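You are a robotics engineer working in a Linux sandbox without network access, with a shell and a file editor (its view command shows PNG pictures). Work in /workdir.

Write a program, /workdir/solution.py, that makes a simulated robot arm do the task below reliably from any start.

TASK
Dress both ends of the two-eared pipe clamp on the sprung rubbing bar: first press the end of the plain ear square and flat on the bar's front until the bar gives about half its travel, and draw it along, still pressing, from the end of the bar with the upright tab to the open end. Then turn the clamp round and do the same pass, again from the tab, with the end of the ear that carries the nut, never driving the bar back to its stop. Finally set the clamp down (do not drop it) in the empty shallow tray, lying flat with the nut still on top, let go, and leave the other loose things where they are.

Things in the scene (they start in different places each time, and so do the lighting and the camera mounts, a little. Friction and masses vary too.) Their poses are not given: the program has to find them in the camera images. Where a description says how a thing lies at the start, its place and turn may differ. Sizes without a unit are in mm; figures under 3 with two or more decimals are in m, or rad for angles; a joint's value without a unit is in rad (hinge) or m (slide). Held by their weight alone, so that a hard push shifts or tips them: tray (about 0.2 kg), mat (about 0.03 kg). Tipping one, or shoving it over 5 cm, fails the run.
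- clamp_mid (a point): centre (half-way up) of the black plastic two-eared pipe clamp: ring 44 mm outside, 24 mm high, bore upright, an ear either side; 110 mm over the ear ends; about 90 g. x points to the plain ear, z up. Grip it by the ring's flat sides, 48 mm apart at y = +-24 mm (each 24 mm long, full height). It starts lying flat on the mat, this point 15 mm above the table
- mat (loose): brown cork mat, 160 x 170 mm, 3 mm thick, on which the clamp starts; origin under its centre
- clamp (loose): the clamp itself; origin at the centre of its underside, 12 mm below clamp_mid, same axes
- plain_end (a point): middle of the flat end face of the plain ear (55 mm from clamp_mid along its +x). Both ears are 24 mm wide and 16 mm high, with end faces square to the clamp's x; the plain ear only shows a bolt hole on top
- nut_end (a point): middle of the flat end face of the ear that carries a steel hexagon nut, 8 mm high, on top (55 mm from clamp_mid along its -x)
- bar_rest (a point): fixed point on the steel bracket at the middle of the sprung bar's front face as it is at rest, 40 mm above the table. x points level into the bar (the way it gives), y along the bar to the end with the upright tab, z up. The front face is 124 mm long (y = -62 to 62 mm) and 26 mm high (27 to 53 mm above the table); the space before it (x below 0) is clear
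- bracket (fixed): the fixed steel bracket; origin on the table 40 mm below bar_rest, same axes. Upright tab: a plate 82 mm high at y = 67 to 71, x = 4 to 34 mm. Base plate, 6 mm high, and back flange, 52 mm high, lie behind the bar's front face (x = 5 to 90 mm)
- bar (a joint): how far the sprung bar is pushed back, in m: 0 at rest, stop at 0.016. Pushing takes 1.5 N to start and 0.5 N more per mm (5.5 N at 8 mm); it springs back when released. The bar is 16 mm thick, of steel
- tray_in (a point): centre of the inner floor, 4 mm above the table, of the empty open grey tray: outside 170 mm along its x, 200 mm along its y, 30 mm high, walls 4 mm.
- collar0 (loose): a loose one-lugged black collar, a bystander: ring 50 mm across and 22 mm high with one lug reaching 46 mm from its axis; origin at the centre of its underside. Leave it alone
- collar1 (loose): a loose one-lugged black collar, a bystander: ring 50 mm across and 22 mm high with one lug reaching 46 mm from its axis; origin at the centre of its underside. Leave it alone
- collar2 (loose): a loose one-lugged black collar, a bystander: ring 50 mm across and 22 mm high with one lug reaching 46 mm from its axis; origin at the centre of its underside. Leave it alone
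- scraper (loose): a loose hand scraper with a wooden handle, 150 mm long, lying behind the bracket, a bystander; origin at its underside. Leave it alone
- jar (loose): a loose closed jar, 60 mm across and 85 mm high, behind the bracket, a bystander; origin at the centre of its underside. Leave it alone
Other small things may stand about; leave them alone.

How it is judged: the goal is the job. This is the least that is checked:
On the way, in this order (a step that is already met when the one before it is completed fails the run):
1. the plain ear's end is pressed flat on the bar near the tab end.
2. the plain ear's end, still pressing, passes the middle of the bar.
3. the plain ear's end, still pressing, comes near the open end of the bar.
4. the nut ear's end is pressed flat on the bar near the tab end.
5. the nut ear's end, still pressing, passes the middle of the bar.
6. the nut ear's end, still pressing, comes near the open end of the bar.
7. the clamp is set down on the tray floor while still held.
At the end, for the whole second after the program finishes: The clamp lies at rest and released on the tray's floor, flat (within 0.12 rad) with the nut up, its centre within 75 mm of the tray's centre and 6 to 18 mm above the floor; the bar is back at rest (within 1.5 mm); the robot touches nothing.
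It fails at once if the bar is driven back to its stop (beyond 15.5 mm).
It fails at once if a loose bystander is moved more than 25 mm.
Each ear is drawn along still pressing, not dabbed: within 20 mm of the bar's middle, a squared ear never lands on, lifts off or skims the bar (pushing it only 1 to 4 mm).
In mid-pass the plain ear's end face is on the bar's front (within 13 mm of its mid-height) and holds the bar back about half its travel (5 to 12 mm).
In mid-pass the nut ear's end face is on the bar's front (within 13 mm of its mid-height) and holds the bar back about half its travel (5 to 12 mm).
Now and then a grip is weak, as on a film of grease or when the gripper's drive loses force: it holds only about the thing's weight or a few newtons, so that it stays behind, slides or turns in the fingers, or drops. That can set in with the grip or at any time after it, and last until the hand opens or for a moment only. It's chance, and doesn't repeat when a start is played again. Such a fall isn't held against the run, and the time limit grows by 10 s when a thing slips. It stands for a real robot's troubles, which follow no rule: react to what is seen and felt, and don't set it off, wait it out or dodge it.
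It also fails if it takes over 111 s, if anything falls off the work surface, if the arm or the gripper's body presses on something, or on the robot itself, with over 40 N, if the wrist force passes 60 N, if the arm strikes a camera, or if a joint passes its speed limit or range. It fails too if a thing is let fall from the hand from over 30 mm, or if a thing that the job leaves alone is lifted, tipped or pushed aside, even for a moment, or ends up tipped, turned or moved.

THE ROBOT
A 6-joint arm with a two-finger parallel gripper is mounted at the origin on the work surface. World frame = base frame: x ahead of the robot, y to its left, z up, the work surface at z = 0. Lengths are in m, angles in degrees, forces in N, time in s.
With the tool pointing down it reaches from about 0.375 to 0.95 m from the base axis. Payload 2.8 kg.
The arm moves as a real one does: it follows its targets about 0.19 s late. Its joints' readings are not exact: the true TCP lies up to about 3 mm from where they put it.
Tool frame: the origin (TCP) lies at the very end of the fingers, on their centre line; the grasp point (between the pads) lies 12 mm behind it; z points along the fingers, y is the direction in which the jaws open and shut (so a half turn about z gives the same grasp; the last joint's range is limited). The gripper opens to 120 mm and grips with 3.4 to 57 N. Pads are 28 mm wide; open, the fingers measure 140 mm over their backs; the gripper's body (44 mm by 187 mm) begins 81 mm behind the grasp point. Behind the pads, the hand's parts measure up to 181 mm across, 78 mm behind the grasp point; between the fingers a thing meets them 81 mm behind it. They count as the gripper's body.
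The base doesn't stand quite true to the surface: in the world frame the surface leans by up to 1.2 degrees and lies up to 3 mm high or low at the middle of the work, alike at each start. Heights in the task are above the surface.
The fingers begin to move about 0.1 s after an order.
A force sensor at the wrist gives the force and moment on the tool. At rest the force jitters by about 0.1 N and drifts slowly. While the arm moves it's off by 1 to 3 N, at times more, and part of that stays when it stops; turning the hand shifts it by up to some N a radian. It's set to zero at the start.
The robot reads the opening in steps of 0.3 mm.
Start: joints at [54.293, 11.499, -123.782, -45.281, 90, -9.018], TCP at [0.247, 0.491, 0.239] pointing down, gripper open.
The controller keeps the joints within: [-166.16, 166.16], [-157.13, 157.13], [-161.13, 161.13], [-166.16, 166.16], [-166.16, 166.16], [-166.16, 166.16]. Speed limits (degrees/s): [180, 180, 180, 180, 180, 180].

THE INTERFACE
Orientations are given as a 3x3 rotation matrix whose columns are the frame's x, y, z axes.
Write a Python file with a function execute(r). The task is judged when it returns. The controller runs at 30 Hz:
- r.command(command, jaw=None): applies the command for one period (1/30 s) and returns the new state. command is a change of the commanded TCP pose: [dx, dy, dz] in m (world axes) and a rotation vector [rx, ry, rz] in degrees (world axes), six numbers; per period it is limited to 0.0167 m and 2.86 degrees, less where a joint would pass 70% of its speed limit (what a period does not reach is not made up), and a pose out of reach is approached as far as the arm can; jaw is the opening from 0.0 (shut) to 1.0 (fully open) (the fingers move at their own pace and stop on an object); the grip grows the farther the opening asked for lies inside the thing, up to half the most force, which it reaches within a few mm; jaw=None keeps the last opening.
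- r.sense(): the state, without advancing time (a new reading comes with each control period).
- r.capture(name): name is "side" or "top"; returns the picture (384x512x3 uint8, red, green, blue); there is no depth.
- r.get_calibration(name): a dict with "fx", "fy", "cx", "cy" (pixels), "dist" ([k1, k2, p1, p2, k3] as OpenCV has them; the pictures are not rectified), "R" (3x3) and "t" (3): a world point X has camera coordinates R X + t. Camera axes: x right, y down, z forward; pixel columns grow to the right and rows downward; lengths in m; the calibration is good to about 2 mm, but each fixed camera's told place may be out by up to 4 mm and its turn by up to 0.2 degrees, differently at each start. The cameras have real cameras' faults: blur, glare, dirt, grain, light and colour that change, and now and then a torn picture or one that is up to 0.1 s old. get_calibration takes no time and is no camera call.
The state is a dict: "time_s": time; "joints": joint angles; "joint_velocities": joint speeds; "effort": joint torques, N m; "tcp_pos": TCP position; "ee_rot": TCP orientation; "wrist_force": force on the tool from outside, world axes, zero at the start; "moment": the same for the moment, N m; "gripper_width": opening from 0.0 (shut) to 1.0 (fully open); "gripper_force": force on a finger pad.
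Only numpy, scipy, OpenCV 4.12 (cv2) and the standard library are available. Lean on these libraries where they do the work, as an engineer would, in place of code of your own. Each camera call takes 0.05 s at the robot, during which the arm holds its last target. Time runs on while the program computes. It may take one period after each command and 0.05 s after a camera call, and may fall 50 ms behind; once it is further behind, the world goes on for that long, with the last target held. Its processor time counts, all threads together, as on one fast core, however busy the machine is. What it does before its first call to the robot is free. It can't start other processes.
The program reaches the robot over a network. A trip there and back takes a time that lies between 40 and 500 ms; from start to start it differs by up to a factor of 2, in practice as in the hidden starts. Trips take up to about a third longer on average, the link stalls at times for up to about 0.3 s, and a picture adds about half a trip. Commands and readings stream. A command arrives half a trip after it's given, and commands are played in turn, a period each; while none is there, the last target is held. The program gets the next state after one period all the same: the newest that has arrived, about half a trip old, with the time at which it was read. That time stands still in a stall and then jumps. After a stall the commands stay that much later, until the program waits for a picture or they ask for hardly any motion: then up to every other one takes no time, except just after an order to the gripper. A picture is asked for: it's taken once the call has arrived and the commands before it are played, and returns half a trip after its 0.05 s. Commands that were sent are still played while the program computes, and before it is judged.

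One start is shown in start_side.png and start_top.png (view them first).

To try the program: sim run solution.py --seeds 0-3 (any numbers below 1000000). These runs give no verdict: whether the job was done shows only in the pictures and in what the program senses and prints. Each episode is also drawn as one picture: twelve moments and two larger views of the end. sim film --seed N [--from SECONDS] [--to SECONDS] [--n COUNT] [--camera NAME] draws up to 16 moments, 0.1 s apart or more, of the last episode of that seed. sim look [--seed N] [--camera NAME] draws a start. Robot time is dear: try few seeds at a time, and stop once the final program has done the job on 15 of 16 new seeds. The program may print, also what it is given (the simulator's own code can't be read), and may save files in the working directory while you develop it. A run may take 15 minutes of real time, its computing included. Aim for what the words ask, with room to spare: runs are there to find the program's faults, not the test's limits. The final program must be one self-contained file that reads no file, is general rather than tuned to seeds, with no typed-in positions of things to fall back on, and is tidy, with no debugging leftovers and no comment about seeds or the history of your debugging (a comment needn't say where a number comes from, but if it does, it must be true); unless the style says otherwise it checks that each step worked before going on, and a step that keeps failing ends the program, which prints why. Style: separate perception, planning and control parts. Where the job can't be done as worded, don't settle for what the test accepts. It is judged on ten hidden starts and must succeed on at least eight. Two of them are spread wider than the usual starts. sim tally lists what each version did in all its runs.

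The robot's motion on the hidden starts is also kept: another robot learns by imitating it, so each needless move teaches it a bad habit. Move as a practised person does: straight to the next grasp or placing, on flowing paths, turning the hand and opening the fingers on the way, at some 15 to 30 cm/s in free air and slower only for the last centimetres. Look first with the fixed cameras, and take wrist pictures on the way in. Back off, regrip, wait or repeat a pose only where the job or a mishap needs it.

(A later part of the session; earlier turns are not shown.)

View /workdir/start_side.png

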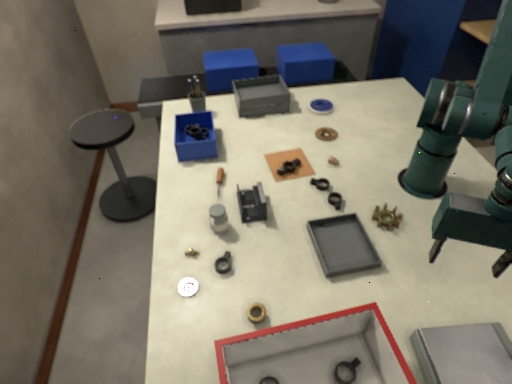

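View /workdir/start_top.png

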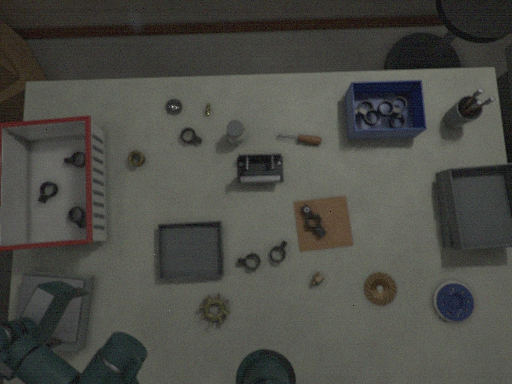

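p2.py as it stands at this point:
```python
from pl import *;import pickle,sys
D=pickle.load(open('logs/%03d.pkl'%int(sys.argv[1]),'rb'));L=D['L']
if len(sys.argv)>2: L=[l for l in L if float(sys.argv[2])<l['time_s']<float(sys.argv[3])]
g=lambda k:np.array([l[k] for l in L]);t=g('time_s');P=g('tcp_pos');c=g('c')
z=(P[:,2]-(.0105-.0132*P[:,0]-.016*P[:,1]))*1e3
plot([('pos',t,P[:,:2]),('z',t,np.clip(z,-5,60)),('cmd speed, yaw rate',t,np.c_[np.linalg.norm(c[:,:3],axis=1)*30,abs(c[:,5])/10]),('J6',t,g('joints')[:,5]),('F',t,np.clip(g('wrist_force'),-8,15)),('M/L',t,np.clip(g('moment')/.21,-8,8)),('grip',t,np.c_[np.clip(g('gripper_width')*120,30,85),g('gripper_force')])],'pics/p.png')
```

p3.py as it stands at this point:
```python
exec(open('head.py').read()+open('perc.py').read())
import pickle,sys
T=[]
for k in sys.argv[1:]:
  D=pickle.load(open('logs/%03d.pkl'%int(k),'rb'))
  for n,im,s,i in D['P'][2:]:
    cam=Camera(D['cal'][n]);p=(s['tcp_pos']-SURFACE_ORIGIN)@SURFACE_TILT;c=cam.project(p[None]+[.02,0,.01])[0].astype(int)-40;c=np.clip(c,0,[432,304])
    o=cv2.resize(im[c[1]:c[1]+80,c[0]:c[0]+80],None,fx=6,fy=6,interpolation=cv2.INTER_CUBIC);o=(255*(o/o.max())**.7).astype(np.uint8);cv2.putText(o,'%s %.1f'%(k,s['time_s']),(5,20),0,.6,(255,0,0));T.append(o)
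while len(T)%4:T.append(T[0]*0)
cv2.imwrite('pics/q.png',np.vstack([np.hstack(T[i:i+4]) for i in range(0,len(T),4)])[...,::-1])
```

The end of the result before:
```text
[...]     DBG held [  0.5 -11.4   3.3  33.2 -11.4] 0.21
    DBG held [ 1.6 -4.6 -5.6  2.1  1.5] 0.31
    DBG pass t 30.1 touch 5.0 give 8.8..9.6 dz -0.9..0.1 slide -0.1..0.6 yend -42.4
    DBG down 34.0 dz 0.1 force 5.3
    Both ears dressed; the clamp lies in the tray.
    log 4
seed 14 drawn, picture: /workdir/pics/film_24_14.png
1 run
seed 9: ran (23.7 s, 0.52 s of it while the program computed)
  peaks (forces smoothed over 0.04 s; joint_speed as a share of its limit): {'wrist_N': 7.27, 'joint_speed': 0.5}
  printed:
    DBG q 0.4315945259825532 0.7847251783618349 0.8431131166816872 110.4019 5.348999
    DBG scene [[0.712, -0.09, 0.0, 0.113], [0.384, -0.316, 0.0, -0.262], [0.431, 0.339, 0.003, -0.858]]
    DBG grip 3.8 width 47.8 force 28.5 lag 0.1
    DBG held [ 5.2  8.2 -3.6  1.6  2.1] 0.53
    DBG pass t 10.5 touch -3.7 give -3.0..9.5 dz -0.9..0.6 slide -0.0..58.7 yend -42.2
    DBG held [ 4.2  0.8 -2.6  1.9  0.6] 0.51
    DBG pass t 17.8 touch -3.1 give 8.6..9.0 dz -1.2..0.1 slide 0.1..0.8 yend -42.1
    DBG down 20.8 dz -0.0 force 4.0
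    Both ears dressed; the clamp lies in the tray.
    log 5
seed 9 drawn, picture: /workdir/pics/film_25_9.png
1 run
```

```bash
cd /workdir; cat > p3.py <<'E'
exec(open('solution.py').read())
import pickle,sys
T=[]
for k in sys.argv[1:]:
  D=pickle.load(open('logs/%03d.pkl'%int(k),'rb'))
  for n,im,s,i in D['P'][2:]:
    if n=='top':continue
    cam=Camera(D['cal'][n]);p=(D['L'][i-1]['cp']-SURFACE_ORIGIN)@SURFACE_TILT;c=cam.project(p[None]+[.01,0,.01])[0].astype(int)-30;c=np.clip(c,0,[432,304])
    o=cv2.resize(im[c[1]:c[1]+60,c[0]:c[0]+60],None,fx=6,fy=6,interpolation=cv2.INTER_CUBIC);o=(255*(o/o.max())**.7).astype(np.uint8);cv2.putText(o,'%s %.1f %s'%(k,s['time_s'],((s['tcp_pos']-D['L'][i-1]['cp'])*1e3).round(0)),(5,20),0,.6,(255,0,0));T.append(o)
while len(T)%5:T.append(T[0]*0)
cv2.imwrite('pics/q.png',np.vstack([np.hstack(T[i:i+5]) for i in range(0,len(T),5)])[...,::-1])
E
python3 p3.py 1 2 3 4 5; python3 p2.py 5
```

View /workdir/pics/q.png

View /workdir/pics/p.png

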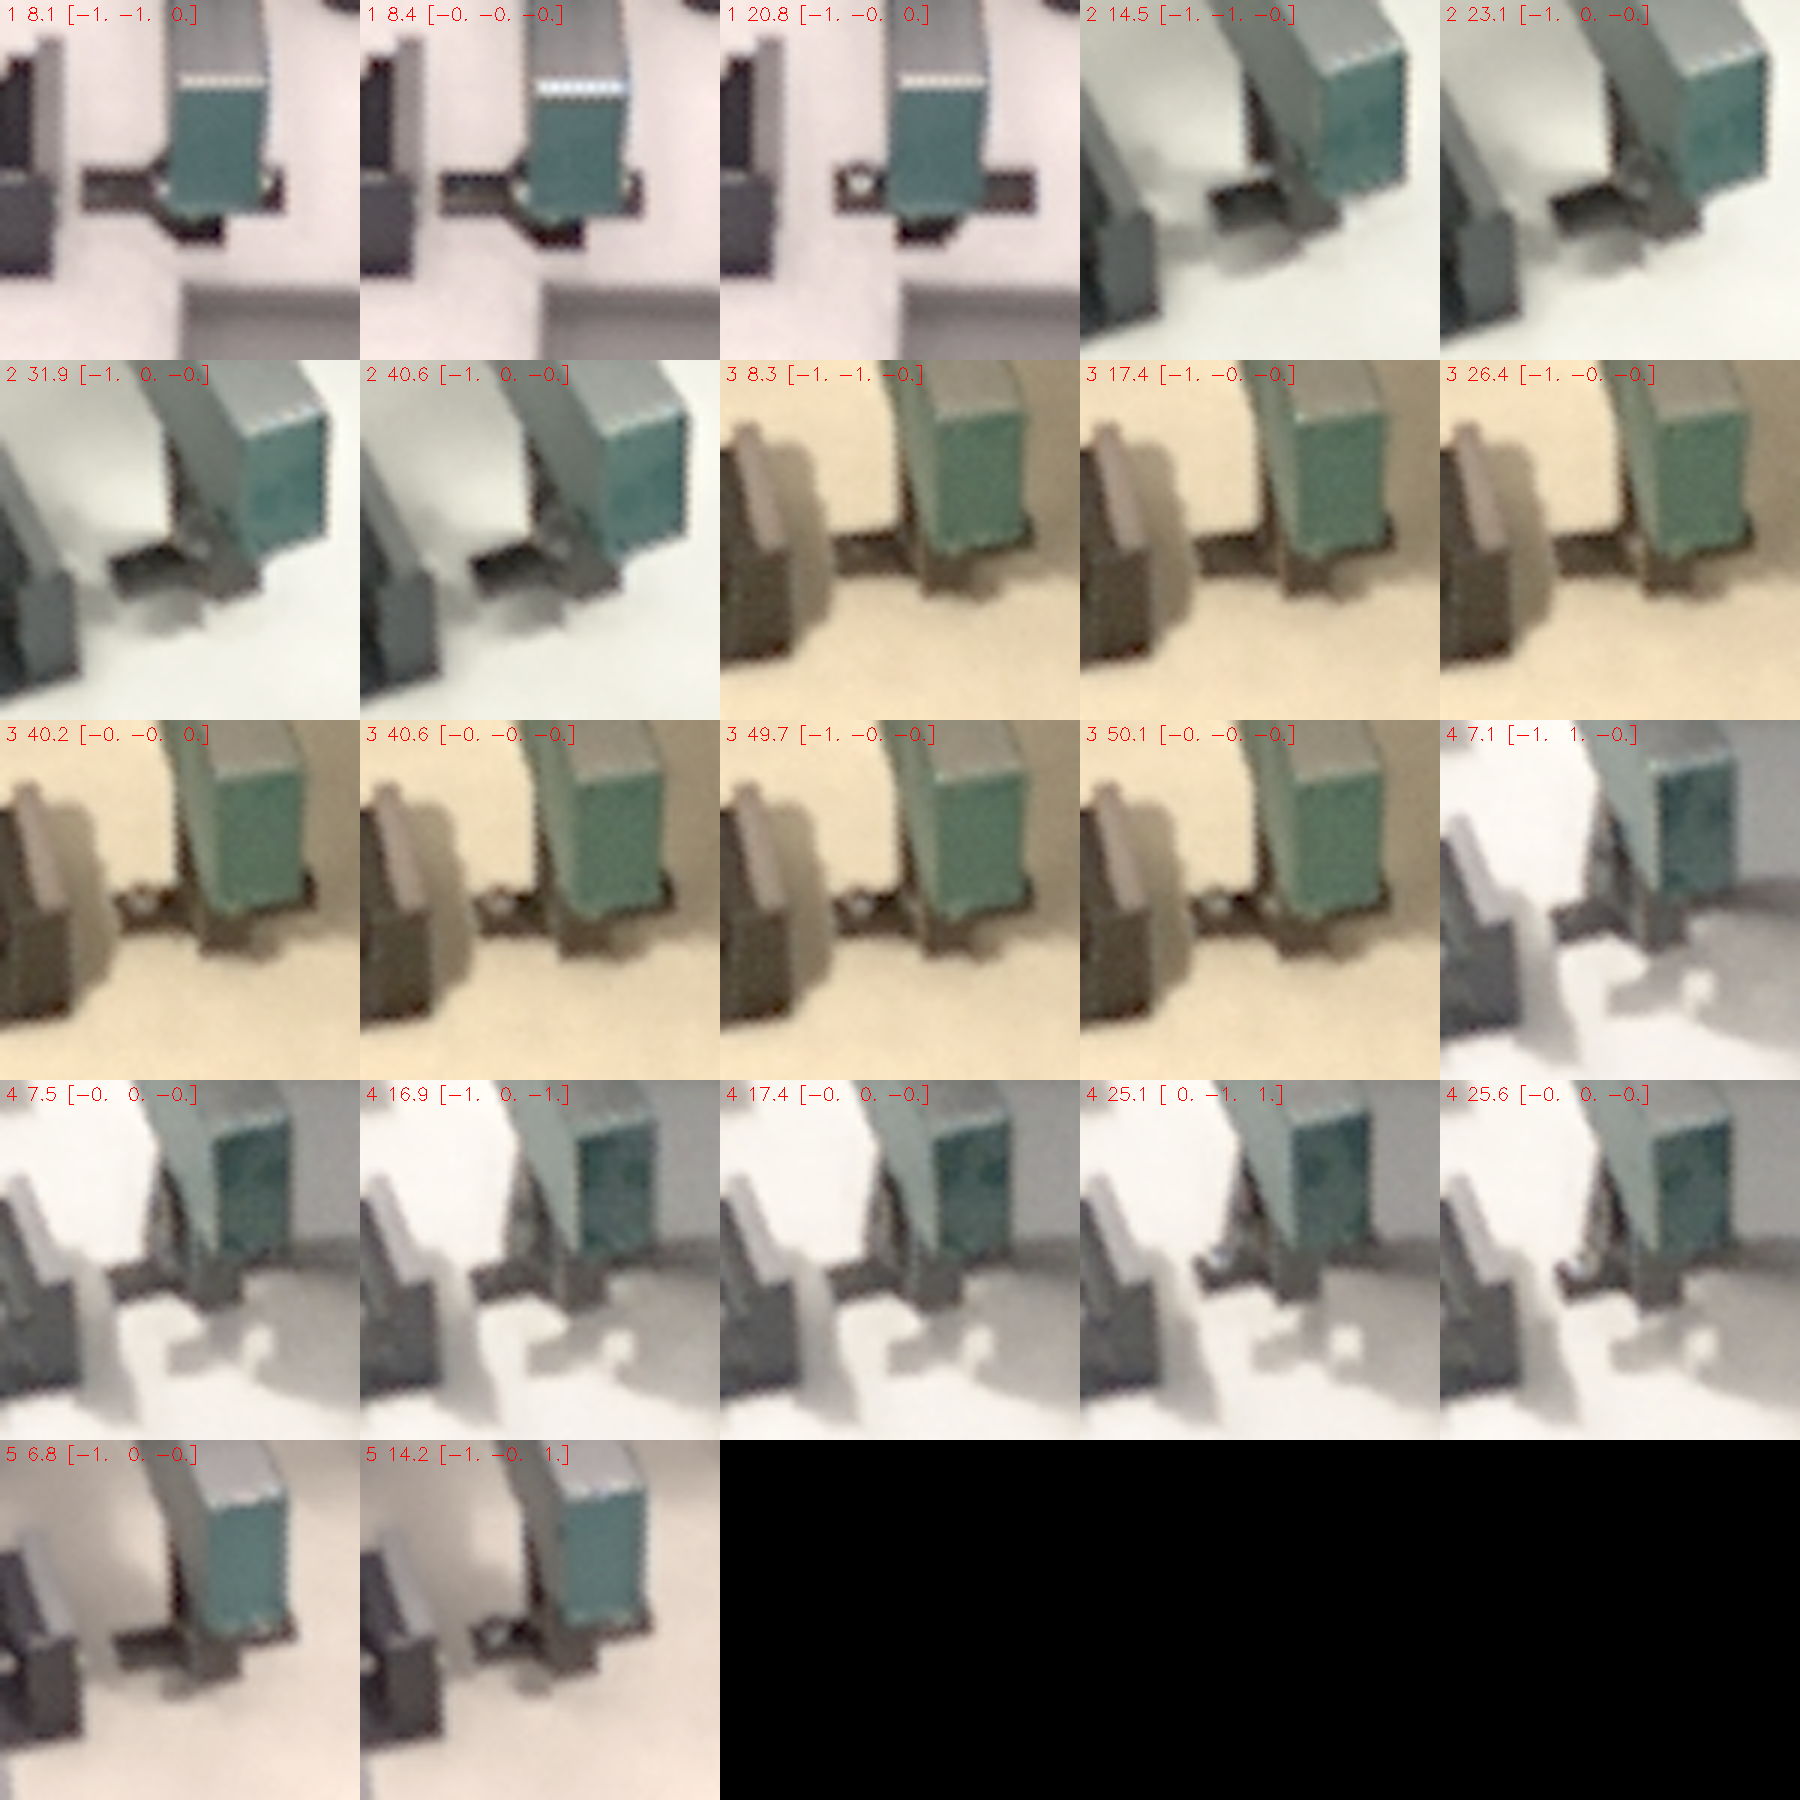

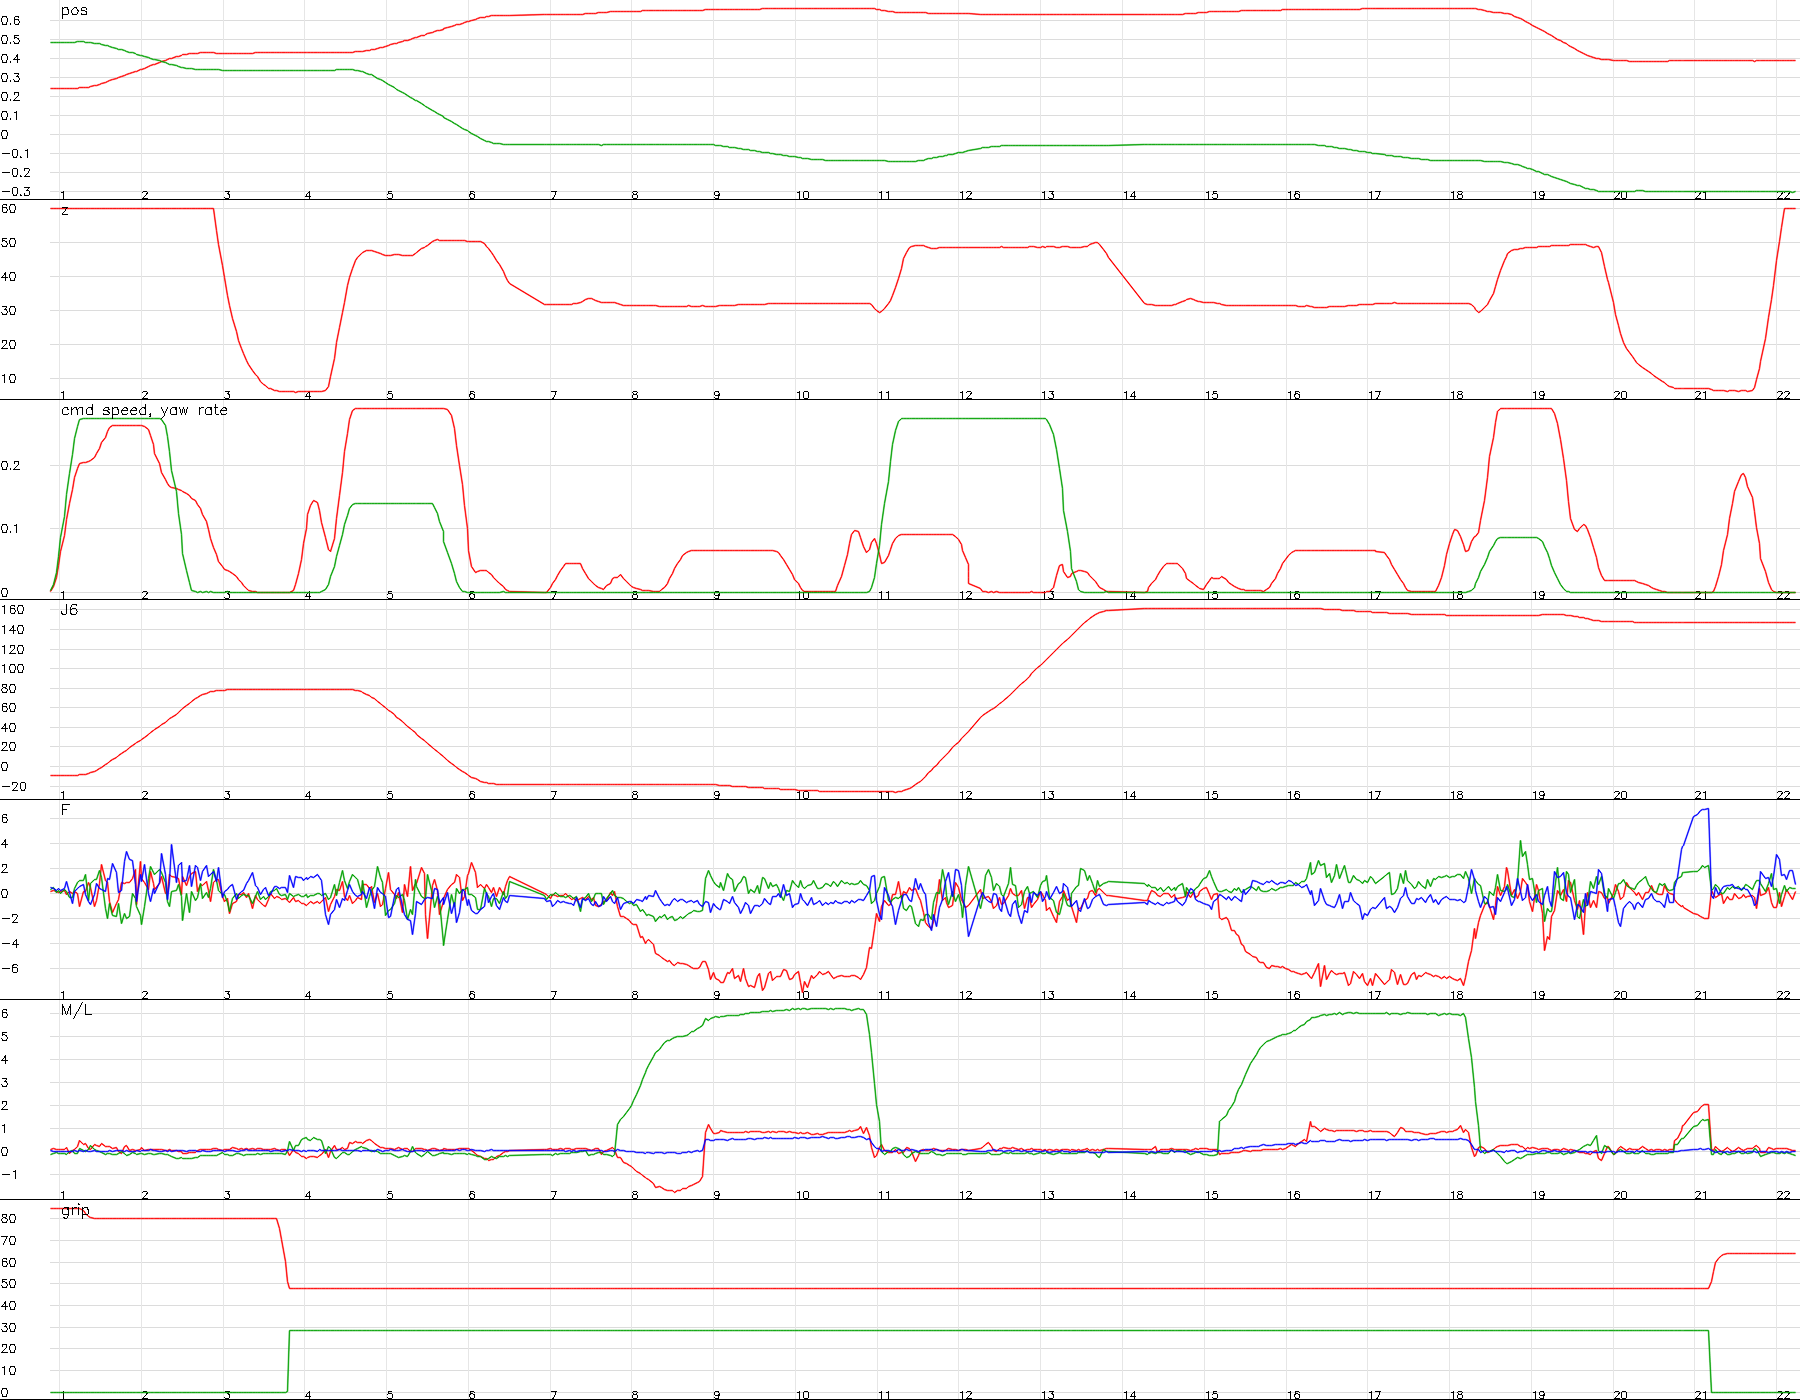

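```bash
cd /workdir; cat > t7.py <<'E'
exec(open('solution.py').read())
import pickle,sys
cv2.setNumThreads(1)
names='fw fo fz fw2 fo2 bw bl bz bt'.split()
g=np.array([14,34,0,14,34,22,93,93,170.])
def mk(g):
    fw,fo,fz,fw2,fo2,bw,bl,bz,bt=g
    F=lambda s,a,b:np.vstack([box(-fw,fw,s*(a or fo),s*fo,fz,fz),box(-fw2,fw2,s*(b or fo2),s*fo2,bz,bz)])
    return Model(.5,(.3,[F(-1,24,24)]),*CLAMP_GROUPS,(.3,[F(1,24,24)]),(.3,[F(1,0,0)]),(.5,[box(-bw,bw,-bl,bl,bz,bt)]),(.5,[box(-bw,bw,bl,bl,bz,bt)]))
def samples(ks):
  S=[]
  for k in ks:
    D=pickle.load(open('logs/%03d.pkl'%k,'rb'));cam=Camera(D['cal']['side'])
    for n,im,s,i in D['P'][2:]:
        if n=='top' or abs(s['moment']).max()>.3:continue
        R=s['ee_rot'];yaw=np.arctan(R[1,0]/R[0,0]);h=Pose(*((D['L'][i-1]['cp']-SURFACE_ORIGIN)@SURFACE_TILT),yaw)
        t=s['time_s'];rev={0:t>20,1:t>20,2:0,3:t>35,4:t>24,5:t>12}[k]
        S.append([cam,develop(im),h,rev,'%d %.1f'%(k,t),np.zeros(5)])
  return S
def pts(m,h,rev,x,y,slide,drop,tilt):
    mid=np.array([0,0,.012]);c=(CLAMP.points-mid)@turn(np.pi*rev)@Rotation.from_euler('y',tilt).as_matrix().T+mid+(slide,0,-.003-drop)
    P=m.points.copy();P[16:16+len(c)]=c;return to_table(h,P+(x,y,0))
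S=samples(range(6))
ROI=lambda h:to_table(h,np.vstack([box(-58,58,-14,14,-10,25),box(-14,14,-34,34,-5,45)]))
for it in range(7):
    H=1e-3*np.eye(len(g));b=0;m=mk(g);Q=[]
    for s in S:
        cam,pic,h,rev,nm,u=s;pa=Patch(cam,pic,m,ROI(h))
        if it==0:u[:2]=min([(x*MM,y*MM) for x in(-4,0,4) for y in(-6,-3,0,3,6)],key=lambda a:np.sum(pa.misfit(pts(m,h,rev,*a,0,0,0))**2))
        u[:3],q=pa.refine(lambda *a:pts(m,h,rev,*a,0,0),u[:3],[MM]*3);Q.append(q)
        if nm in('2 14.5','0 25.1'):continue
        def f(d): pa.model=mk(g+d[3:]);return pa.misfit(pts(pa.model,h,rev,*(u[:3]+d[:3]*MM),0,0)).ravel()/np.linalg.norm(pa.seen)
        n=len(g)+3;r=f(np.zeros(n));J=np.array([(f(e)-f(-e))/2 for e in np.eye(n)]).T;Z=np.linalg.qr(J[:,:3])[0];J=J[:,3:]-Z@(Z.T@J[:,3:]);H=H+J.T@J;b=b+J.T@r
    g=g-1.3*np.clip(np.linalg.solve(H,b),-3,3);print(np.mean(Q).round(3),dict(zip(names,g.round(1).tolist())))
T=[];m=mk(g)
for cam,pic,h,rev,nm,u in S:
    pa=Patch(cam,pic,m,ROI(h));w,q=pa.refine(lambda *a:pts(m,h,rev,*a),u,[MM,1.5*MM,MM,1.5*MM,1.5*DEG]);print(nm,(w/[MM,MM,MM,MM,DEG]).round(1),round(q,2),'e %.1f'%((w[3]+.045*np.sin(w[4]))*1e3))
    px=cam.project(pts(m,h,rev,*w));low=cam.project(np.array([h[:3]]))[0].astype(int)-(30,36)
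    im=cv2.resize(pic[low[1]:low[1]+52,low[0]:low[0]+52],None,fx=7,fy=7,interpolation=cv2.INTER_CUBIC);im=(255*np.clip(im/im.max(),0,1)**.6).astype(np.uint8)
    pp=np.split(((px-low+.5)*7-.5).astype(np.int32),m.cuts)
    for part in pp[:1]+pp[15:]: cv2.polylines(im,[cv2.convexHull(part)],True,(255,0,0),1)
    T.append(im)
while len(T)%5:T.append(T[0]*0)
cv2.imwrite('pics/q.png',np.vstack([np.hstack(T[i:i+5]) for i in range(0,len(T),5)])[...,::-1])
E
OMP_NUM_THREADS=1 python3 t7.py; python3 p2.py 2 5 18
```

View /workdir/pics/q.png

View /workdir/pics/p.png

```text
0.534 {'fw': 13.2, 'fo': 33.2, 'fz': 1.4, 'fw2': 14.0, 'fo2': 34.5, 'bw': 20.1, 'bl': 89.9, 'bz': 94.1, 'bt': 170.8}
0.599 {'fw': 12.8, 'fo': 32.2, 'fz': 1.0, 'fw2': 14.6, 'fo2': 34.6, 'bw': 20.5, 'bl': 88.0, 'bz': 95.1, 'bt': 172.6}
0.61 {'fw': 12.8, 'fo': 32.0, 'fz': 1.0, 'fw2': 14.8, 'fo2': 34.9, 'bw': 20.6, 'bl': 87.0, 'bz': 94.2, 'bt': 175.9}
0.617 {'fw': 12.8, 'fo': 31.6, 'fz': 0.5, 'fw2': 14.9, 'fo2': 34.9, 'bw': 20.8, 'bl': 86.6, 'bz': 94.0, 'bt': 177.9}
0.619 {'fw': 12.8, 'fo': 31.3, 'fz': 0.3, 'fw2': 14.6, 'fo2': 35.3, 'bw': 20.8, 'bl': 86.8, 'bz': 94.0, 'bt': 177.1}
0.617 {'fw': 12.9, 'fo': 31.2, 'fz': -0.0, 'fw2': 14.4, 'fo2': 35.6, 'bw': 20.8, 'bl': 86.8, 'bz': 94.1, 'bt': 177.9}
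0.618 {'fw': 12.9, 'fo': 31.3, 'fz': 0.1, 'fw2': 14.4, 'fo2': 35.6, 'bw': 20.8, 'bl': 86.8, 'bz': 94.1, 'bt': 176.2}
0 8.7 [-1.6  1.5  1.1  0.9 -0.1] 0.7 e 0.9
0 25.1 [-1.6  1.8 -2.8  2.5 -0.8] 0.68 e 1.9
1 8.1 [4.6 3.2 7.6 1.  0.7] 0.78 e 1.5
1 8.4 [4.8 7.2 8.7 0.  1.7] 0.73 e 1.4
1 20.8 [ 5.   3.5 -9.5  1.4 -1.2] 0.75 e 0.4
2 14.5 [-4.  -2.1 -9.1  9.3 -4.4] 0.67 e 5.8
2 23.1 [-3.7  1.4  0.3  1.7  1. ] 0.73 e 2.5
2 31.9 [-3.7  1.2  1.1  1.7  1. ] 0.74 e 2.4
2 40.6 [-4.   0.5 -0.1  2.6  0.5] 0.72 e 3.0
3 8.3 [-4.1 -0.5 -0.2 -0.6  2.5] 0.59 e 1.4
3 17.4 [-4.2  1.1 -0.7 -0.5  2.1] 0.6 e 1.2
3 26.4 [-4.6  0.5  0.1  0.   0.8] 0.59 e 0.7
3 40.2 [-3.5 -1.1 -1.9 -0.8  0.9] 0.62 e -0.1
3 40.6 [-2.3  1.3 -2.  -0.6 -0.2] 0.59 e -0.7
3 49.7 [-4.1  1.1  0.3 -0.2  1. ] 0.58 e 0.6
3 50.1 [-2.5  0.6  0.4  0.2  0.5] 0.58 e 0.6
4 7.1 [-2.1  1.4  1.1 -0.6  0.8] 0.49 e 0.0
4 7.5 [-0.   0.5  2.1 -1.2  2. ] 0.5 e 0.4
4 16.9 [-1.9  1.5  1.2 -0.5  1.5] 0.48 e 0.6
4 17.4 [-0.   0.5  2.2 -1.3  1.8] 0.5 e 0.1
4 25.1 [-0.9 -6.5 -3.5  1.5 -2.4] 0.51 e -0.4
4 25.6 [-0.2 -0.4 -3.6 -0.7 -0.1] 0.52 e -0.8
5 6.8 [0.8 9.1 0.9 1.7 2.3] 0.68 e 3.5
5 14.2 [ 1.1  4.   0.6 -0.2  0.6] 0.7 e 0.3
```

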